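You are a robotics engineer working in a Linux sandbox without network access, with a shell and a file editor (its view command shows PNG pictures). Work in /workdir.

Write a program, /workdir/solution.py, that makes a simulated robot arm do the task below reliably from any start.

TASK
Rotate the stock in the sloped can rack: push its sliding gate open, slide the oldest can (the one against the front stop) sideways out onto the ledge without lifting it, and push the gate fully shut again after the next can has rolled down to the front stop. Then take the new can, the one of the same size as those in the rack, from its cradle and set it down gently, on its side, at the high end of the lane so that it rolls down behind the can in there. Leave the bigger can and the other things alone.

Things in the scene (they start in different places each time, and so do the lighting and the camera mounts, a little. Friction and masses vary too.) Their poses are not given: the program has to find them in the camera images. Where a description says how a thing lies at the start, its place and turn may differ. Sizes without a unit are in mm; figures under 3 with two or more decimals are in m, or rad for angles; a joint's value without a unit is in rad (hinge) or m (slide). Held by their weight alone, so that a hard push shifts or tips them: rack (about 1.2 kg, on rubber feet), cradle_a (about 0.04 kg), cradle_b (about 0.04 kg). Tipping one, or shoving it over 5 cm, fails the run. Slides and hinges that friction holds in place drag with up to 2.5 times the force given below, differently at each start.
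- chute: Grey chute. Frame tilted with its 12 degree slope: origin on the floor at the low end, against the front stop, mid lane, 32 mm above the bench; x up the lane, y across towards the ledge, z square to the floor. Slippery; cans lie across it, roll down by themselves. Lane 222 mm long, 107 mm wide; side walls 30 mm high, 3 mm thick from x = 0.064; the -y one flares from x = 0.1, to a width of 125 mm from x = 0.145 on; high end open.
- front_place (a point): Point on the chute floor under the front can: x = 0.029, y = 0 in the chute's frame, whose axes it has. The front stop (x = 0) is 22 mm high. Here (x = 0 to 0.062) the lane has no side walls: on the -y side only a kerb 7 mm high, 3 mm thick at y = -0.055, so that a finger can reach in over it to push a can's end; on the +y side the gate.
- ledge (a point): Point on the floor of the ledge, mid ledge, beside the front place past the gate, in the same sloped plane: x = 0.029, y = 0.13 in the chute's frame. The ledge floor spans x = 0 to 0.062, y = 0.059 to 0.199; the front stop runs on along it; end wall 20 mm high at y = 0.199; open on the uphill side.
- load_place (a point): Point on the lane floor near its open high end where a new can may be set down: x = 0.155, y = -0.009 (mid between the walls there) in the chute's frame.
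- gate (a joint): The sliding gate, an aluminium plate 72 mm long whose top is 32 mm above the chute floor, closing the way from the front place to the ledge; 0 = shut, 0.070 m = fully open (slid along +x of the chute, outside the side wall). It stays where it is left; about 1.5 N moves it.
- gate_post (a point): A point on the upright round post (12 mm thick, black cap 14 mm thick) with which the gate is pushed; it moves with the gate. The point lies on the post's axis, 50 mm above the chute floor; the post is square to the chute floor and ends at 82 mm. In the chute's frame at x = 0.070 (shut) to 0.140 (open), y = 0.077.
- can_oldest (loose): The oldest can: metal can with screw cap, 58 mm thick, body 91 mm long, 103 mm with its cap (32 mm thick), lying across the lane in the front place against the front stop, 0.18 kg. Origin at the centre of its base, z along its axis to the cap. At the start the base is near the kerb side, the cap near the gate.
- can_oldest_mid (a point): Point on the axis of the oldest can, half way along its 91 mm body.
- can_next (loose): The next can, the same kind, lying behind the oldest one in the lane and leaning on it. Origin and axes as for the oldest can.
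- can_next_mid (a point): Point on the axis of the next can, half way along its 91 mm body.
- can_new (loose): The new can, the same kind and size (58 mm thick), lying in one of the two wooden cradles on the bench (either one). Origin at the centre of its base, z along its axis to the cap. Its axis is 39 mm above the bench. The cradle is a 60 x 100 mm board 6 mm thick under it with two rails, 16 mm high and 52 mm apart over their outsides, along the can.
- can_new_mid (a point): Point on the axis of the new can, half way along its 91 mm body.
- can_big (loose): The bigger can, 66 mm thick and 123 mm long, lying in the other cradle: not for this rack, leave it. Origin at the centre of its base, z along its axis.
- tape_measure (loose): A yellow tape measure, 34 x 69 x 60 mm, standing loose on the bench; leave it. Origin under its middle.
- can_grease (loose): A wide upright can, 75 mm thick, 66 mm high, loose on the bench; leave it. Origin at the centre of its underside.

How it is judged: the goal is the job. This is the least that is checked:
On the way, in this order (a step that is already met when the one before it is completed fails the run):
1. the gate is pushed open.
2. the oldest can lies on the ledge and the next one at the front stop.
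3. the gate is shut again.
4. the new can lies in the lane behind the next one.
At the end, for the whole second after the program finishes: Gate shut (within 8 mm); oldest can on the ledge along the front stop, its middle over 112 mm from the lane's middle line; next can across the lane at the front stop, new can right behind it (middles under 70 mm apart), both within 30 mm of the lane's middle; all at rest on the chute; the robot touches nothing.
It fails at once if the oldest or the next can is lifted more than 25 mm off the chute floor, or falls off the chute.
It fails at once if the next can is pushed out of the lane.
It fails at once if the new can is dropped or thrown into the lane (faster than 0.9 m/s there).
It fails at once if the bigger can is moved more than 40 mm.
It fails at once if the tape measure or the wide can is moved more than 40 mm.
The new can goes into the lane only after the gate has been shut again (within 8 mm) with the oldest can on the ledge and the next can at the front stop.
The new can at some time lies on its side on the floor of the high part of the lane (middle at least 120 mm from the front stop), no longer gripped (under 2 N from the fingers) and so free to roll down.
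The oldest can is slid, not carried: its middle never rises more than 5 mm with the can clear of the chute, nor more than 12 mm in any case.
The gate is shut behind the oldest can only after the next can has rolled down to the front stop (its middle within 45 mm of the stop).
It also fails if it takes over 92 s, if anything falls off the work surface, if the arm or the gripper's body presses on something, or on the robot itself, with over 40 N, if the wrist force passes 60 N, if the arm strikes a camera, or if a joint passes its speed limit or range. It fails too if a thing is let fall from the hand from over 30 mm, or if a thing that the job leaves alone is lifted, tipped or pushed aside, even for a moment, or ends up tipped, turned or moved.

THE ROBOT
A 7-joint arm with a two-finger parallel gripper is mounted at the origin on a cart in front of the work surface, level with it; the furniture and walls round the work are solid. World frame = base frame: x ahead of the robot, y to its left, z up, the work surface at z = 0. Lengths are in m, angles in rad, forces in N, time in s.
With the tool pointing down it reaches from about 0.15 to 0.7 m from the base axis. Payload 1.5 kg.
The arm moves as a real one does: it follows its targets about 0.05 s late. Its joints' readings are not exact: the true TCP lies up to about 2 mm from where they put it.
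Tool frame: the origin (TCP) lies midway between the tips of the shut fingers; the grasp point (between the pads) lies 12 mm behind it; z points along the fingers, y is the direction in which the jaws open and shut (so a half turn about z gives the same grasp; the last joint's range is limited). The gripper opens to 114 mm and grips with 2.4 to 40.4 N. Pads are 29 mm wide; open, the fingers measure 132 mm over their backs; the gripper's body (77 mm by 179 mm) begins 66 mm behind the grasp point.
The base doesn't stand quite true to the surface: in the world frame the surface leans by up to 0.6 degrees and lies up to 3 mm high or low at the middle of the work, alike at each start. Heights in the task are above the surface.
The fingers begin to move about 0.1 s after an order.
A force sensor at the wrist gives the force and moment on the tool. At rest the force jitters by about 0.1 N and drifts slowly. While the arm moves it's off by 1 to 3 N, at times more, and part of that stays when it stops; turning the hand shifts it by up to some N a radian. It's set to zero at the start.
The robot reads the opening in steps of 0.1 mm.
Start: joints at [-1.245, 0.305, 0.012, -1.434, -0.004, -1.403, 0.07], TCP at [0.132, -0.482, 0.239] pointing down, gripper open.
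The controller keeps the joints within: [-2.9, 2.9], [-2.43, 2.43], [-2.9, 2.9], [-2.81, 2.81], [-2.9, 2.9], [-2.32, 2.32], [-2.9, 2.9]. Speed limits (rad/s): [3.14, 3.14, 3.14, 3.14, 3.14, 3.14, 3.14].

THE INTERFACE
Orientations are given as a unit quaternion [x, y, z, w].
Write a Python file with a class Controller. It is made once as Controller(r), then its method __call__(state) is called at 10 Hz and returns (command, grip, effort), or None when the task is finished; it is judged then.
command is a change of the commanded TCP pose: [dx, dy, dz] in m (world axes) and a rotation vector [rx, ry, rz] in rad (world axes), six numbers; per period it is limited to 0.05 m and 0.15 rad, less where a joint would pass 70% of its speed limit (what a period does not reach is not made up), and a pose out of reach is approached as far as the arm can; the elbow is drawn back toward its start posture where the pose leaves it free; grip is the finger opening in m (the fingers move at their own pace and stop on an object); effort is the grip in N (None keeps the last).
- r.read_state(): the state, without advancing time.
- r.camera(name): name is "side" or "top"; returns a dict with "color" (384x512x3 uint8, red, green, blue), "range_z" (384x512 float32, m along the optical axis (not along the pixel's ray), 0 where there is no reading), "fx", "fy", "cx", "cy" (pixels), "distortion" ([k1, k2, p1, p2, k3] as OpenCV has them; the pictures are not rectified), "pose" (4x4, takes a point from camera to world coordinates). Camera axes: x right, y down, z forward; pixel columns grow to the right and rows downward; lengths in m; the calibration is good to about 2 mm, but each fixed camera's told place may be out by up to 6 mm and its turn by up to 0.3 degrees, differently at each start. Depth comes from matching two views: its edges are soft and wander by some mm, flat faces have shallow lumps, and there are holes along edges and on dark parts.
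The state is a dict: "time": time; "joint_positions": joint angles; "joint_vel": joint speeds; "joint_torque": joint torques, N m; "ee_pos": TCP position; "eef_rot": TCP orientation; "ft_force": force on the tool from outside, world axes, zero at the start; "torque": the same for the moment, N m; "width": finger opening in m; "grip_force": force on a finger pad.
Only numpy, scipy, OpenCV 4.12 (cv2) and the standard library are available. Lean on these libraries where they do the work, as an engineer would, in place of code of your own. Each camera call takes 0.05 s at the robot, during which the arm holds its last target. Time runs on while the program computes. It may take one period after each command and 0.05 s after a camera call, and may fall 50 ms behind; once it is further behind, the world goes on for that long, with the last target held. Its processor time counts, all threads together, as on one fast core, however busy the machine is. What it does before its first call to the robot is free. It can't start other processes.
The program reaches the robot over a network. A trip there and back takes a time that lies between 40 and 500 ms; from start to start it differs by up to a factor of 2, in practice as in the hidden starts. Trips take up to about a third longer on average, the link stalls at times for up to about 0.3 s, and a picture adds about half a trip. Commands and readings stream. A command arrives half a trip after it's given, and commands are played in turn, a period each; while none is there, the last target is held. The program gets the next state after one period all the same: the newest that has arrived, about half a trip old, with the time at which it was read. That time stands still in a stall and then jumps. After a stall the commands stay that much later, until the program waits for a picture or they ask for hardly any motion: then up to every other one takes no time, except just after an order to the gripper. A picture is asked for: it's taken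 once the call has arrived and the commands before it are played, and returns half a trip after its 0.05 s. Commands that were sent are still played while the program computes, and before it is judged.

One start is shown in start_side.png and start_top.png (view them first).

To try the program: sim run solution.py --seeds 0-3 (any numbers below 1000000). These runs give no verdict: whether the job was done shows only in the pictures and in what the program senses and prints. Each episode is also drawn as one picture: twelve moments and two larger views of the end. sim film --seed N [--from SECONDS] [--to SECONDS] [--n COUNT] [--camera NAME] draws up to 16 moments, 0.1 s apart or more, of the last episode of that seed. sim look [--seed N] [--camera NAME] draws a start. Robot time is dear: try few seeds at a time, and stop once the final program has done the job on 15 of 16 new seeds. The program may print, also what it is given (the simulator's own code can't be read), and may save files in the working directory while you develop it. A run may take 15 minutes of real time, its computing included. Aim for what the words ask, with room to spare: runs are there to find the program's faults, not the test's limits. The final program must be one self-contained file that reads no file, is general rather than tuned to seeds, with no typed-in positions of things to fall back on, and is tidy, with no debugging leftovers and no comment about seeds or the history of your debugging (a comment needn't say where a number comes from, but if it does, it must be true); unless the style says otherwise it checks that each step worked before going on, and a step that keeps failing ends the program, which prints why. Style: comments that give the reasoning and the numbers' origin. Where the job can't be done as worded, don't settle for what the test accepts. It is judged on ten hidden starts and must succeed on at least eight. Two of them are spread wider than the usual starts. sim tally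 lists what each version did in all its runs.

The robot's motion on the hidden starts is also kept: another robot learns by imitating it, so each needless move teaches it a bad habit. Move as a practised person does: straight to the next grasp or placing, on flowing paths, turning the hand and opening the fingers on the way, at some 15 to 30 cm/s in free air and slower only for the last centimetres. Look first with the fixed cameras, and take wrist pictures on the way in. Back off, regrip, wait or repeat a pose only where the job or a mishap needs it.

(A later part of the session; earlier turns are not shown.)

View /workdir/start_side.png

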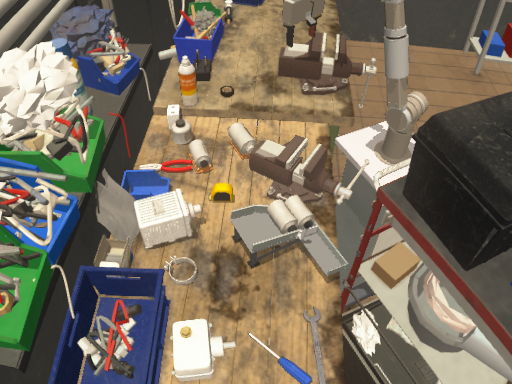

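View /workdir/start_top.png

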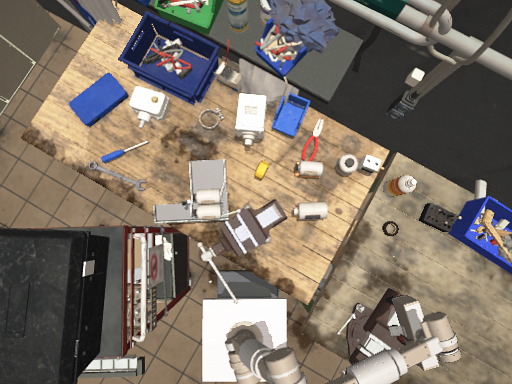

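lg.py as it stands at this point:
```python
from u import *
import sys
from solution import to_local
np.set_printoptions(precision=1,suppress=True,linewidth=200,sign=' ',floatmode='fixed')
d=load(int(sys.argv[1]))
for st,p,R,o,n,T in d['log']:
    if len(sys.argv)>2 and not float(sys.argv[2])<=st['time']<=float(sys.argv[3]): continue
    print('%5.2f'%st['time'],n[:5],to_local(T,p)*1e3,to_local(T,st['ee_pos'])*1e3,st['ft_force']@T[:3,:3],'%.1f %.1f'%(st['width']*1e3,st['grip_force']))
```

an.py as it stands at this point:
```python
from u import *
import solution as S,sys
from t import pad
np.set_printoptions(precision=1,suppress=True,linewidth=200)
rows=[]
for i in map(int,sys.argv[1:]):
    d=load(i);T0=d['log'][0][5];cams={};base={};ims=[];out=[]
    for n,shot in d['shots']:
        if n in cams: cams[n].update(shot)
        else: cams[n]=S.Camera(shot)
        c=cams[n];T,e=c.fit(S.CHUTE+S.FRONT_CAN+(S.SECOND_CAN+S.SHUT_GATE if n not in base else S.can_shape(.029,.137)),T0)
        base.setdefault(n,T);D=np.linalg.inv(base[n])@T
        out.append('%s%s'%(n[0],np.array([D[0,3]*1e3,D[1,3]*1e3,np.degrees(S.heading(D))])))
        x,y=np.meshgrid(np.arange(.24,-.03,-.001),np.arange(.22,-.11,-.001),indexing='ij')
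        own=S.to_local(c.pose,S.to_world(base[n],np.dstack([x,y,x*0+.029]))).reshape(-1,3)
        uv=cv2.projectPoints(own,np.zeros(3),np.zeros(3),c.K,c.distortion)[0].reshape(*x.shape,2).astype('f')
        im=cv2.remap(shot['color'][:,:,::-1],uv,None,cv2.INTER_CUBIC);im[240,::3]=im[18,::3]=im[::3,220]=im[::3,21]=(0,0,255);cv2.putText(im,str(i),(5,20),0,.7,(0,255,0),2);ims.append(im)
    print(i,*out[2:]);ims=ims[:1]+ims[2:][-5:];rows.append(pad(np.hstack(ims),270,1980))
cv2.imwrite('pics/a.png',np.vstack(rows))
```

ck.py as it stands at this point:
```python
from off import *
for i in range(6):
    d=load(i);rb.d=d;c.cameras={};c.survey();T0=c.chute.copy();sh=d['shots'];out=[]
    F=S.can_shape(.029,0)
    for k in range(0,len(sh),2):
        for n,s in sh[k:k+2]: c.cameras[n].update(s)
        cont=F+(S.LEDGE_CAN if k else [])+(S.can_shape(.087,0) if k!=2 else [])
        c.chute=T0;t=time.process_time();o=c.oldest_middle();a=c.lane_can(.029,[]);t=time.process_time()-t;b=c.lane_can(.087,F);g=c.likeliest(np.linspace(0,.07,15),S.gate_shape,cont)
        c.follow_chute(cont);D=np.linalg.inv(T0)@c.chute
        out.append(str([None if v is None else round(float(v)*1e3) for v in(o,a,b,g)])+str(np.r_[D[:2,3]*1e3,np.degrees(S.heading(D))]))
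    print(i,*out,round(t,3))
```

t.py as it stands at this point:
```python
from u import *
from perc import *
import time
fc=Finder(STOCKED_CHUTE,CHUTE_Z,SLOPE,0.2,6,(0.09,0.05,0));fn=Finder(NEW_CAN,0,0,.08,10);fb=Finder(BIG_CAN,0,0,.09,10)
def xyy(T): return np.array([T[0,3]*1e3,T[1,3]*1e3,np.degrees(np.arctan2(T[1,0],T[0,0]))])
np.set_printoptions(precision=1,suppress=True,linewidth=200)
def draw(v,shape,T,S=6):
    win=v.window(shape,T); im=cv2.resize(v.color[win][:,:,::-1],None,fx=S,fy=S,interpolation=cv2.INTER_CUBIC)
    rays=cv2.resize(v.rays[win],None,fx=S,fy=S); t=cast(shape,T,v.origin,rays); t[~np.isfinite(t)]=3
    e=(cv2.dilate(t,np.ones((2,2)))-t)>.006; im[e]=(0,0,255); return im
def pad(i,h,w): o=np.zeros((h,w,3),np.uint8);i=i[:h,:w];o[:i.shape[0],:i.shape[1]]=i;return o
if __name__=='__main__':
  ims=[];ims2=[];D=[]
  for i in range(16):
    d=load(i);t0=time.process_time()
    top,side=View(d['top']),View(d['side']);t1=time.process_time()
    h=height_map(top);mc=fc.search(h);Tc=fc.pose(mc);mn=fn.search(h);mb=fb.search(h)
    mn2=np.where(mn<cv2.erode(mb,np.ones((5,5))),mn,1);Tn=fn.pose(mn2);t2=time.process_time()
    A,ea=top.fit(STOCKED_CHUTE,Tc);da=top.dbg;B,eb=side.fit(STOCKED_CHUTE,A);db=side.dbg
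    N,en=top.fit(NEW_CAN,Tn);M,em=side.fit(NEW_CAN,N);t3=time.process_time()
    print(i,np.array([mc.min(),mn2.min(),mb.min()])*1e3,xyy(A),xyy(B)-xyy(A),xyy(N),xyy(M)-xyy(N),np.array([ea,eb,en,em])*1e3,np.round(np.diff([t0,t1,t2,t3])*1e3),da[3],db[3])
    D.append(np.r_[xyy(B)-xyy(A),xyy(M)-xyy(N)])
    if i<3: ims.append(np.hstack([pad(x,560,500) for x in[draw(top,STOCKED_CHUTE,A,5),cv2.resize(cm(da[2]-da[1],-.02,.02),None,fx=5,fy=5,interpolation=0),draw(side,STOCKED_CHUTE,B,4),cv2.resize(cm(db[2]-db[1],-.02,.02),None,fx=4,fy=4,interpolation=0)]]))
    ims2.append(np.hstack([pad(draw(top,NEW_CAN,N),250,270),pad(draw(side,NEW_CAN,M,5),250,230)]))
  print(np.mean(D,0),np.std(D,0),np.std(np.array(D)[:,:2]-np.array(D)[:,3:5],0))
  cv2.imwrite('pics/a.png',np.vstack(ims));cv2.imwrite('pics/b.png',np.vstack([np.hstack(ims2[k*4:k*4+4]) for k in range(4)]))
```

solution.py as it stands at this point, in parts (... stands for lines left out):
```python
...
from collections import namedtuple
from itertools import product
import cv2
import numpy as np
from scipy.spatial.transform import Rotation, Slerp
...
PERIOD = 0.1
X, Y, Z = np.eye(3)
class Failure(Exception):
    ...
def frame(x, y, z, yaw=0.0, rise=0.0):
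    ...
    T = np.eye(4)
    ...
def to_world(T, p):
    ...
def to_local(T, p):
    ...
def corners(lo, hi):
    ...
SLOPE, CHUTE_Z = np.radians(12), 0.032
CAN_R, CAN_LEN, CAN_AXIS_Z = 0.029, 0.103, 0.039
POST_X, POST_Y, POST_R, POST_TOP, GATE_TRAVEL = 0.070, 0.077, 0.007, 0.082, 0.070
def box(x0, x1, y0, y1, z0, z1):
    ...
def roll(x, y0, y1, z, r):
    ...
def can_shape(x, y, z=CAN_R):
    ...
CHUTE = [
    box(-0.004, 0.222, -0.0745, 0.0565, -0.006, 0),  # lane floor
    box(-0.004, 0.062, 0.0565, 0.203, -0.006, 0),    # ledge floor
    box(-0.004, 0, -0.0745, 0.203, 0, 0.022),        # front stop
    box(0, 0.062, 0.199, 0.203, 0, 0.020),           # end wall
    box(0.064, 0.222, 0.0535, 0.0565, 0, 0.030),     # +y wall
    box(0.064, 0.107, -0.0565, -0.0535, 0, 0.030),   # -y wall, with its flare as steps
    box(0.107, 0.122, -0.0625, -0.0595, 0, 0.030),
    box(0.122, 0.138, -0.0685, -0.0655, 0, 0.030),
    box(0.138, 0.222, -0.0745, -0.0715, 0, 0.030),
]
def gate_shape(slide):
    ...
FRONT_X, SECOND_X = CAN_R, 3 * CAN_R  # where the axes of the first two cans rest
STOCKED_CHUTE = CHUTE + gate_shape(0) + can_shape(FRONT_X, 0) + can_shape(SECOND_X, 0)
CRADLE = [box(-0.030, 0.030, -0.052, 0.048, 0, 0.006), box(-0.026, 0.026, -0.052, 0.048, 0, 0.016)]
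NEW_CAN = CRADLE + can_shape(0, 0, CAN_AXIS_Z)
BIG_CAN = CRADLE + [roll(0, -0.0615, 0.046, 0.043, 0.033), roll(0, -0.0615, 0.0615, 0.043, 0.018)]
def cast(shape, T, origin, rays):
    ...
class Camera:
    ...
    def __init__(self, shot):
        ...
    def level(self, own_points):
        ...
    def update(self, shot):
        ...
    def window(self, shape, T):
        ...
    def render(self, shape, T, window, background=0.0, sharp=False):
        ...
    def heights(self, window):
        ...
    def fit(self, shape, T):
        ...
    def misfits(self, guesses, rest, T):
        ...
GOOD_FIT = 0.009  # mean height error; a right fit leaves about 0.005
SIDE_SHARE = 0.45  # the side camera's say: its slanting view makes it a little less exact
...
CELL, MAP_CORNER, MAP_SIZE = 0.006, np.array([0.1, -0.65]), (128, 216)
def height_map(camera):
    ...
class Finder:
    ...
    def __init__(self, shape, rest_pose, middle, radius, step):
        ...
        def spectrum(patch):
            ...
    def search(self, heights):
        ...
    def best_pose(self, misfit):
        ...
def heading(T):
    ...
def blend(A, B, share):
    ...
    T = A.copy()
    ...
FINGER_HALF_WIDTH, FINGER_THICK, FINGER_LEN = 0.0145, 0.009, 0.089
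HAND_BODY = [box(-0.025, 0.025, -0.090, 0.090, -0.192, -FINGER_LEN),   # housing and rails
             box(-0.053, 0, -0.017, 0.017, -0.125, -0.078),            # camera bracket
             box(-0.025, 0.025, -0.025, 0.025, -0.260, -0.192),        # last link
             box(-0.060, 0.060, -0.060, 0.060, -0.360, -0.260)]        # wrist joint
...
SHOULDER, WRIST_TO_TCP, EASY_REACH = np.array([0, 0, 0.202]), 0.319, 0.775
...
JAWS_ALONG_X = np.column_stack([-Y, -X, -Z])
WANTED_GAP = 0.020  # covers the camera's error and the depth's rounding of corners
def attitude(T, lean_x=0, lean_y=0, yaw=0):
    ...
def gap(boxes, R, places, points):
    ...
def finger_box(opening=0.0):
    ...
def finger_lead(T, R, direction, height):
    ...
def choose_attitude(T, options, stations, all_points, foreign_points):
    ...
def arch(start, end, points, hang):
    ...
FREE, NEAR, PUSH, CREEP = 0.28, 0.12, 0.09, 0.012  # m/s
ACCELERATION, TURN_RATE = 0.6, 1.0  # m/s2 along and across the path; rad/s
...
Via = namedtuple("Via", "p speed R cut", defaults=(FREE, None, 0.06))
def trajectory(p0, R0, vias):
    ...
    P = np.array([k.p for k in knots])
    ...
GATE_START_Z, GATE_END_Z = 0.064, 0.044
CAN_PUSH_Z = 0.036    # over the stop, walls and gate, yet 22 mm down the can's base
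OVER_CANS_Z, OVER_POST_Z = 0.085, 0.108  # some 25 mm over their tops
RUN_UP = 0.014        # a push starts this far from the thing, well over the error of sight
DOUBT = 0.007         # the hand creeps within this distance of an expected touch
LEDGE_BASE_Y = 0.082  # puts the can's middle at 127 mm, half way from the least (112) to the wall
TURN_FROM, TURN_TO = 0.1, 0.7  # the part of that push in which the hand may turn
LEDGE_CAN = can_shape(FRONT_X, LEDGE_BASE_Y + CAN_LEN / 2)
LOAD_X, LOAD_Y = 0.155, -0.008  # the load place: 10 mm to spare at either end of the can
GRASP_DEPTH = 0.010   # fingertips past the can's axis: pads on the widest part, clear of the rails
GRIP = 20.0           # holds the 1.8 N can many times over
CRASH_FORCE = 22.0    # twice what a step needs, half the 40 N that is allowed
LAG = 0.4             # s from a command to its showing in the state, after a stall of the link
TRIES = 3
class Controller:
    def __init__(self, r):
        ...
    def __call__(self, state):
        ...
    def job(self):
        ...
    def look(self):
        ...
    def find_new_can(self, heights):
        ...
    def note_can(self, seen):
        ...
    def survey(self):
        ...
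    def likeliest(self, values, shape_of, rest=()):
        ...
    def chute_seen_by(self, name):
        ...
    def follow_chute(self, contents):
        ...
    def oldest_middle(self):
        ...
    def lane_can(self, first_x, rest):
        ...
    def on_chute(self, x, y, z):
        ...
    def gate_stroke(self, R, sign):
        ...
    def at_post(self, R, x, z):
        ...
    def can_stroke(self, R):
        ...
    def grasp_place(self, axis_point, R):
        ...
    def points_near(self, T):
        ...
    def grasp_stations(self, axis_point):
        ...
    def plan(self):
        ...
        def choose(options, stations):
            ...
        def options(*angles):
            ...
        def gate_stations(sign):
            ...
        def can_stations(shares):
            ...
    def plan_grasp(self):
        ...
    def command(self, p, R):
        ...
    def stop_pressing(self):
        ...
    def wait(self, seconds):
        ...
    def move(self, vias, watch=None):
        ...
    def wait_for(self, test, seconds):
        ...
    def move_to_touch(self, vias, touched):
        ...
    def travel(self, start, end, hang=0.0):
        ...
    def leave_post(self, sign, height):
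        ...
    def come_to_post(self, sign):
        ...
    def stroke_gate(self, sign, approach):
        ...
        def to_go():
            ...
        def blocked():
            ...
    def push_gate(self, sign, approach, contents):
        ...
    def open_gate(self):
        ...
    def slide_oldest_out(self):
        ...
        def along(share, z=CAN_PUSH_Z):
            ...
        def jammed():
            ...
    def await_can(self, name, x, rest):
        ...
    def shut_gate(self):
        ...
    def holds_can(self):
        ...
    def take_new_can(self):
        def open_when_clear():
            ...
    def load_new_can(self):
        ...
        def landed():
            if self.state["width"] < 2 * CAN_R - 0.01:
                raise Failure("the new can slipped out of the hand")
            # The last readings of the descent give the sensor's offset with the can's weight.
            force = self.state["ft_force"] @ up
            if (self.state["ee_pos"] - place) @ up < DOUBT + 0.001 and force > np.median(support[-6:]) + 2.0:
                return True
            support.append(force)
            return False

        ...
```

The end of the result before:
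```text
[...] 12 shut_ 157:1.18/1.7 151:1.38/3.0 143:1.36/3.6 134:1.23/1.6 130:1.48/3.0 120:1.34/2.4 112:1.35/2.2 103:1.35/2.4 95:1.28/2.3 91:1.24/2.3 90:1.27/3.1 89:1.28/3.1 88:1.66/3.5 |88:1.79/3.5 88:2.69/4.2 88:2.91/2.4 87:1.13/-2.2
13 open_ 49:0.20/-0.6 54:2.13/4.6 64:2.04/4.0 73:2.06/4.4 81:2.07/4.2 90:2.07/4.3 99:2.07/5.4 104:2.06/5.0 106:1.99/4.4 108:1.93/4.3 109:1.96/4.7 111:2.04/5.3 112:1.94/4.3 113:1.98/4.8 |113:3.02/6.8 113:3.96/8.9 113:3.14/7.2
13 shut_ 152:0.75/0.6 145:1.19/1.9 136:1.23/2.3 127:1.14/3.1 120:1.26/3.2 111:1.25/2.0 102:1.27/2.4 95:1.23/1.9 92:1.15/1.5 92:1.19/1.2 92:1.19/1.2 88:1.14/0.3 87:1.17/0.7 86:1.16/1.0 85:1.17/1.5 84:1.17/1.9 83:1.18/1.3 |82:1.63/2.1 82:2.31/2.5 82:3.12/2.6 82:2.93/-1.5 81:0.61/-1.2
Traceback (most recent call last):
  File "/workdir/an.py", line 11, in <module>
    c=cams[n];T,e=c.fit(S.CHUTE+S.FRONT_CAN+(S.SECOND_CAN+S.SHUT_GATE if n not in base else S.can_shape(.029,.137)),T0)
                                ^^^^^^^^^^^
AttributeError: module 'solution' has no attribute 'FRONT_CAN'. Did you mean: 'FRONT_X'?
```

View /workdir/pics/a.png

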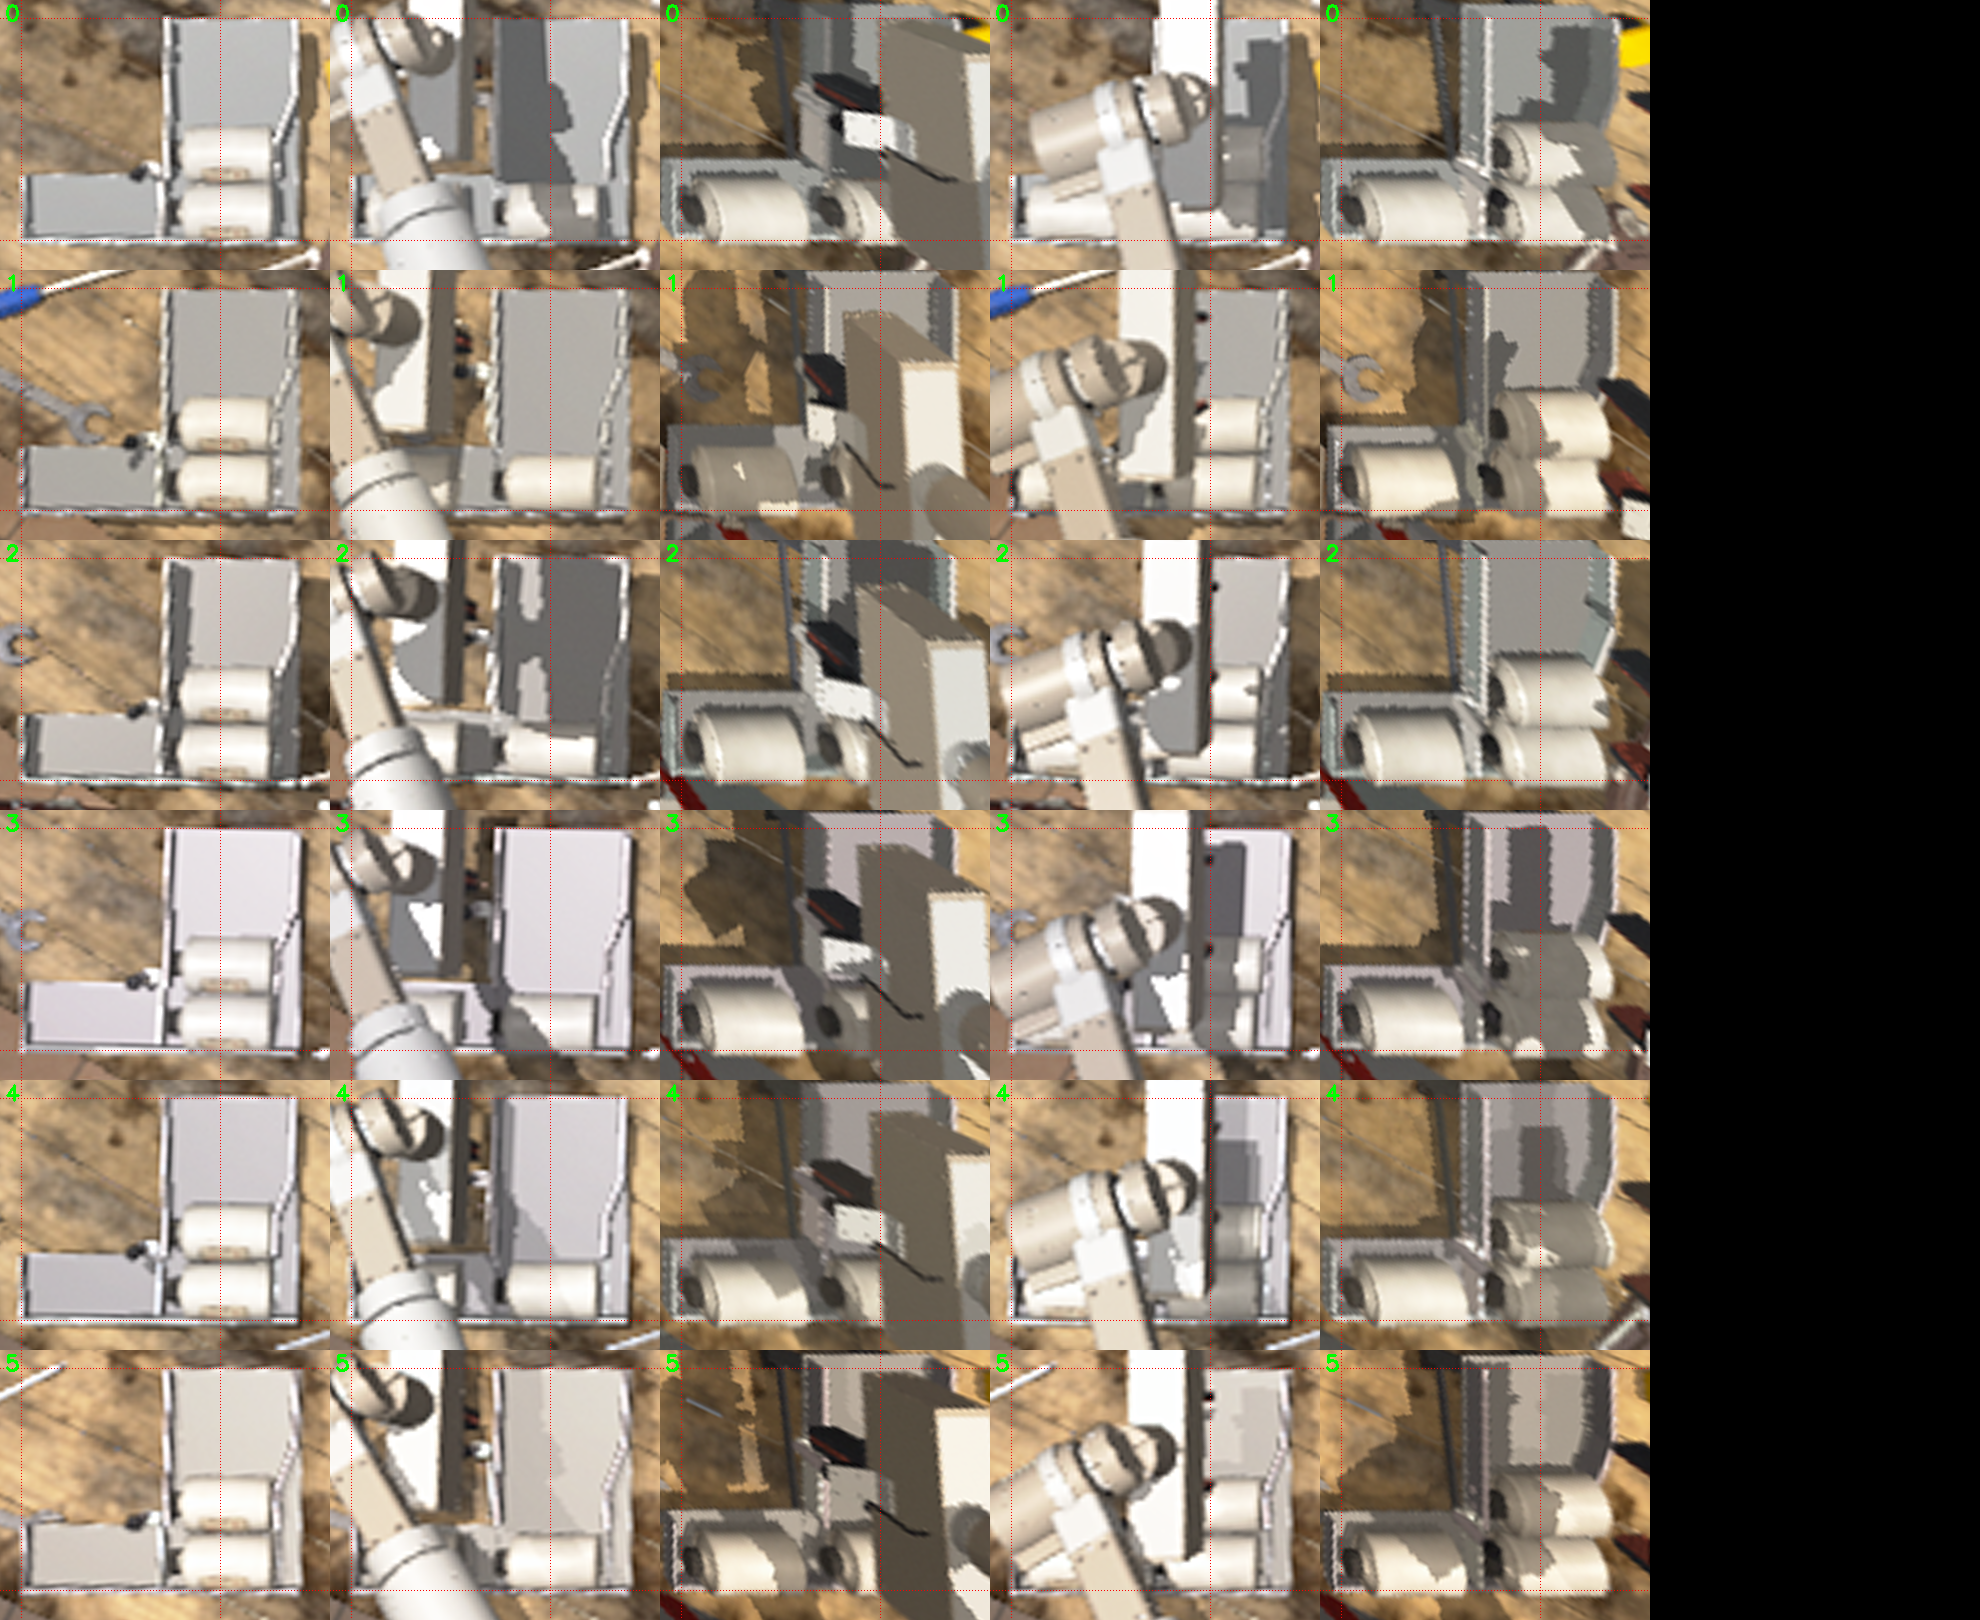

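```bash
cd /workdir; python3 - <<'E'
s=open('solution.py').read()
def rep(a,b):
    global s
    assert s.count(a)==1,(s.count(a),a); s=s.replace(a,b)
rep('''            force = self.state["ft_force"] @ up
            if (self.state["ee_pos"] - place) @ up < DOUBT + 0.001 and force > np.median(support[-6:]) + 2.0:
''','''            force, away = self.state["ft_force"] @ up, self.state["ee_pos"] - place
            if np.linalg.norm(away) < 0.02 and away @ up < DOUBT and force > np.median(support[-6:]) + 2.0:
''')
open('solution.py','w').write(s)
s=open('an.py').read().replace("S.FRONT_CAN","S.can_shape(.029,0)").replace("S.SECOND_CAN+S.SHUT_GATE","S.can_shape(.087,0)+S.gate_shape(0)").replace("ims=ims[:1]+ims[2:][-5:]","ims=ims[2:][-6:]").replace("from t import pad","def pad(i,h,w): o=np.zeros((h,w,3),np.uint8);i=i[:h,:w];o[:i.shape[0],:i.shape[1]]=i;return o")
open('an.py','w').write(s)
E
python3 an.py 6 7 8 9 10 11 12 13; python3 lg.py 8 6 11; python3 lg.py 8 21.5 25
```

View /workdir/pics/a.png

```text
6 t[-1.9  3.7 -1. ] s[-1.3  4.4 -0.9] t[-0.5  0.6 -0.4] s[-0.8  1.7 -0.4] t[-1.8 -0.3  0.2] s[-0.8  2.3 -0.5]
7 t[-1.   4.1 -0.7] s[-0.7  2.  -0.2] t[-0.2  0.3  0.3] s[-0.8  1.4 -0. ] t[-1.4  0.8 -0.4] s[-0.9  0.9  0. ]
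8 t[-0.1  2.4 -0.4] s[ 0.   1.1 -0.2] t[-0.7 -1.8  0.6] s[-0.1  0.3 -0. ] t[-0.6  1.9 -0.7] s[ 0.3 -0.2  0.2]
9 t[-0.   3.  -0.9] s[-0.5  3.4 -0.4] t[-0.2  0.1 -0.1] s[-1.6  2.3 -0.4] t[-0.4  0.  -0.2] s[-1.1  1.7 -0.2]
10 t[ 2.4  4.4 -1.3] s[ 2.9  1.7 -0.3] t[-0.6  1.9 -0.5] s[ 0.1  3.  -0.5] t[-0.   0.3  0.2] s[ 1.   1.8 -0.3]
11 t[-0.3  3.1 -0.6] s[0.8 1.  0.3] t[-0.3  0.1 -0.2] s[-1.1  1.2 -0. ] t[-0.4  1.2 -0.4] s[-0.3  0.6 -0. ]
12 t[-0.9  4.1 -1.1] s[ 0.3 -0.9  0. ] t[-0.3  0.3 -0.3] s[ 0.4 -1.   0. ] t[ 0.   1.2 -0.8] s[ 0.8 -2.   0.4]
13 t[ 0.   1.5 -0.3] s[-0.9  3.1 -0.8] t[-1.3 -0.7 -0.1] s[-1.7  2.4 -0.6] t[-1.1 -1.4  0.1] s[-1.1  2.3 -0.6]
 6.03 slide [ 114.0   81.6   48.9] [ 117.6   81.0   48.4] [-6.6 -1.8  9.0] 0.4 3.8
 6.13 slide [ 110.5   81.6   54.4] [ 117.6   81.1   48.3] [-7.8 -2.3 10.8] 0.4 4.6
 6.24 slide [ 110.3   81.6   65.0] [ 117.6   81.1   48.3] [-8.1 -2.8 11.4] 0.4 4.7
 6.34 slide [ 109.5   79.9   76.9] [ 117.3   81.2   47.7] [-3.3 -0.6  4.7] 0.4 2.2
 6.44 slide [ 106.7   74.3   83.5] [ 113.4   80.8   48.5] [-1.1 -0.3 -0.4] 0.4 0.0
 6.53 slide [ 101.5   64.1   86.1] [ 109.9   80.2   54.3] [-0.9 -0.4 -0.9] 0.4 0.0
 6.63 slide [ 93.6  48.3  87.1] [ 106.5   79.4   64.8] [-0.6  1.1 -0.3] 0.4 0.0
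 6.73 slide [ 83.0  27.3  88.4] [ 105.7   78.2   77.5] [ 0.5  0.9  0.6] 0.4 0.0
 6.84 slide [ 72.5   6.5  89.6] [ 102.0   72.1   85.1] [-0.8  0.5  0.2] 0.4 0.0
 6.93 slide [ 62.7 -13.1  90.9] [ 97.6  61.9  87.7] [ 0.5  1.8  1.3] 0.4 0.0
 7.04 slide [ 51.7 -34.9  92.2] [ 87.7  42.8  89.7] [-0.6  1.8  0.2] 0.4 0.0
 7.13 slide [ 42.4 -53.4  93.4] [ 78.9  22.9  92.6] [-0.3  0.6  1.3] 0.4 0.0
 7.23 slide [ 35.7 -66.6  91.8] [ 71.3   2.8  93.3] [-0.7  0.2 -0.9] 0.4 0.0
 7.34 slide [ 31.7 -74.7  85.7] [ 60.7 -19.0  94.0] [ 0.4  0.7 -1.7] 0.4 0.0
 7.44 slide [ 29.5 -79.1  75.4] [ 50.4 -39.7  94.2] [-0.8  0.5 -0.9] 0.4 0.0
 7.53 slide [ 29.0 -80.0  63.6] [ 43.1 -58.6  94.6] [ 0.2 -0.0  0.9] 0.4 0.0
 7.63 slide [ 29.0 -80.0  51.7] [ 39.0 -73.5  93.1] [-0.4  0.2  0.2] 0.4 0.0
 7.74 slide [ 29.0 -79.8  41.3] [ 32.1 -76.7  84.9] [ 0.5  0.1  1.0] 0.4 0.0
 7.83 slide [ 29.0 -76.4  36.7] [ 28.3 -77.5  74.9] [-0.7 -0.4  1.6] 0.4 0.0
 7.94 slide [ 29.0 -68.4  36.0] [ 27.0 -77.9  61.3] [-0.6 -0.6 -0.2] 0.4 0.0
 8.03 slide [ 29.0 -59.5  36.0] [ 26.7 -78.3  51.2] [-0.1  1.1 -0.2] 0.4 0.0
 8.14 slide [ 29.0 -50.6  36.0] [ 26.6 -79.2  40.2] [-0.6  0.3 -0.6] 0.4 0.0
 8.23 slide [ 29.0 -41.6  36.0] [ 26.6 -80.2  36.3] [-0.1 -0.3 -0.4] 0.4 0.0
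 8.33 slide [ 29.0 -32.7  36.0] [ 26.6 -74.6  35.3] [ 1.5  0.2  0.3] 0.4 0.0
 8.44 slide [ 29.0 -23.8  36.0] [ 27.0 -60.0  33.6] [ 0.5  0.1 -1.2] 0.4 0.1
 8.54 slide [ 29.0 -14.9  36.0] [ 26.4 -46.4  34.4] [ 0.3  1.1 -0.1] 0.4 0.1
 8.63 slide [29.0 -6.0 36.0] [ 25.8 -37.3  34.7] [-0.1  0.6  0.7] 0.4 0.2
 8.73 slide [ 29.0   2.9  36.0] [ 25.9 -29.1  34.9] [-0.1  0.7 -0.4] 0.4 0.2
 8.84 slide [ 29.0  11.8  36.0] [ 25.7 -18.9  35.2] [ 0.2 -0.0 -1.5] 0.4 0.2
 8.94 slide [ 29.0  20.8  36.0] [25.4 -9.9 35.6] [ 0.9 -0.1 -0.9] 0.4 0.1
 9.04 slide [ 29.0  29.7  36.0] [25.0 -0.8 35.9] [ 0.6 -0.1 -0.2] 0.4 0.1
 9.14 slide [ 29.0  38.6  36.0] [ 24.5   8.8  36.1] [ 0.4 -1.1  0.4] 0.4 0.1
 9.24 slide [ 29.0  47.5  36.0] [ 23.9  18.7  36.2] [-0.9  0.4  0.3] 0.4 0.1
 9.33 slide [ 29.0  56.4  36.0] [ 23.6  26.1  36.5] [-0.3  0.7  0.6] 0.4 0.1
 9.44 slide [ 29.0  64.6  36.0] [ 22.8  32.1  37.6] [-0.1 -0.0 -1.0] 0.4 0.1
 9.53 slide [ 29.0  67.5  36.0] [ 24.4  39.4  38.1] [-0.6  0.7 -0.0] 0.4 0.1
 9.64 slide [ 29.0  67.4  38.7] [ 24.8  47.3  37.9] [-1.6 -1.7  0.6] 0.4 0.6
 9.74 slide [ 29.0  67.0  46.8] [ 26.2  54.9  37.2] [-1.3 -0.1  0.8] 0.4 0.6
 9.83 slide [ 29.0  66.5  60.3] [ 27.3  61.8  36.7] [-0.1  0.3 -0.5] 0.4 0.1
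 9.93 slide [ 29.0  65.7  78.5] [ 28.5  68.8  37.3] [ 1.0  1.4 -0.4] 0.4 0.0
10.04 slide [ 31.5  65.4  93.2] [ 24.7  67.9  39.4] [-0.3  0.8 -1.7] 0.4 0.0
10.14 slide [  38.1   65.6  103.0] [ 24.4  65.9  48.5] [ 0.1  1.1 -0.4] 0.4 0.0
10.23 slide [  48.9   66.3  109.1] [ 26.5  64.9  62.6] [ 0.6  0.3 -0.6] 0.4 0.0
10.34 slide [  65.5   67.7  111.9] [ 28.0  63.6  82.4] [ 0.7  0.8  0.5] 0.4 0.0
10.43 slide [  87.5   69.7  114.2] [ 30.1  64.4  95.5] [-0.6 -0.2  0.7] 0.4 0.0
10.53 slide [ 113.1   72.0  116.9] [  36.3   67.0  105.1] [-0.9  0.1 -0.4] 0.4 0.0
10.64 slide [ 134.4   73.8  119.2] [  50.2   68.4  113.6] [-0.8  0.6  1.0] 0.4 0.0
10.74 slide [ 150.3   75.3  119.9] [  68.1   69.8  116.6] [-0.7 -0.6  0.7] 0.4 0.0
10.84 slide [ 160.8   76.2  116.3] [  91.2   72.0  119.1] [-2.1 -0.3  0.0] 0.4 0.0
10.94 slide [ 167.2   76.8  108.6] [ 116.1   74.1  121.8] [-1.8  0.4  0.1] 0.4 0.0
21.57 load_ [155.0  -8.0  18.6] [153.0  -8.8  23.5] [-0.6  0.1 -1.6] 57.7 20.0
21.68 load_ [155.0  -8.0  17.4] [152.9  -8.8  22.3] [-0.5  0.4 -1.3] 57.7 20.0
21.77 load_ [155.0  -8.0  16.2] [152.8  -8.8  21.1] [-0.6  0.4 -1.5] 57.7 20.0
21.88 load_ [155.0  -8.0  15.0] [152.8  -8.9  19.8] [-0.8  0.3 -1.1] 57.7 20.0
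21.98 load_ [155.0  -8.0  15.0] [152.9  -8.9  18.9] [-0.7  0.0  1.3] 57.7 20.0
22.45 load_ [155.0  -8.0  15.0] [153.9  -7.8  18.8] [-1.1 -0.7  9.5] 57.7 20.0
22.55 load_ [155.0  -8.0  15.0] [153.7  -7.1  17.3] [ 0.0  1.2 -1.3] 60.8 0.0
22.65 load_ [155.0  -8.0  17.8] [152.7  -7.1  16.0] [ 0.1  0.3 -0.4] 69.7 0.1
22.75 load_ [155.0  -8.0  26.1] [152.3  -7.1  15.7] [ 0.0  0.2 -0.1] 71.7 0.1
22.85 load_ [155.0  -8.0  37.6] [150.0  -8.5  16.0] [ 0.1  0.5 -1.7] 72.0 0.0
22.95 load_ [155.0  -8.0  49.1] [148.3 -10.3  22.9] [-0.1  0.1 -1.4] 72.0 0.1
23.05 load_ [155.0  -8.0  60.6] [150.7 -10.6  36.3] [-0.8  0.1 -0.3] 72.0 0.0
23.14 load_ [155.0  -8.0  73.2] [152.2 -10.7  48.7] [-0.3 -0.1  0.3] 72.0 0.0
23.24 load_ [155.0  -8.0  91.0] [152.8 -10.7  61.2] [-0.6  0.4  0.2] 72.0 0.0
23.34 load_ [155.0  -8.0 110.2] [152.7 -10.3  74.5] [ 0.1 -0.6 -1.2] 72.0 0.0
23.45 load_ [155.0  -8.0 124.0] [152.7 -10.2  93.8] [ 0.2 -0.4 -0.2] 72.0 0.0
23.55 load_ [155.0  -8.0 132.3] [153.6 -10.3 112.5] [ 0.7 -1.0  1.4] 72.0 0.0
23.65 load_ [155.0  -8.0 135.0] [153.1 -10.2 125.6] [ 0.1  0.2  0.7] 72.0 0.0
23.75 load_ [155.0  -8.0 135.0] [153.1  -9.7 133.8] [ 0.3 -0.1  0.3] 72.0 0.0
23.85 load_ [155.0  -8.0 135.0] [152.6  -8.8 136.2] [-0.6 -0.0 -0.2] 72.0 0.0
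23.95 load_ [155.0  -8.0 135.0] [152.2  -7.9 136.2] [-0.4  0.2  0.2] 72.0 0.0
24.04 load_ [155.0  -8.0 135.0] [152.3  -8.3 136.2] [-0.3 -0.1 -0.3] 72.0 0.0
24.15 load_ [155.0  -8.0 135.0] [152.3  -8.2 136.1] [ 0.0  0.1 -0.1] 72.0 0.0
24.25  [155.0  -8.0 135.0] [152.4  -8.2 136.2] [-0.1  0.3 -0.3] 72.0 0.0
```

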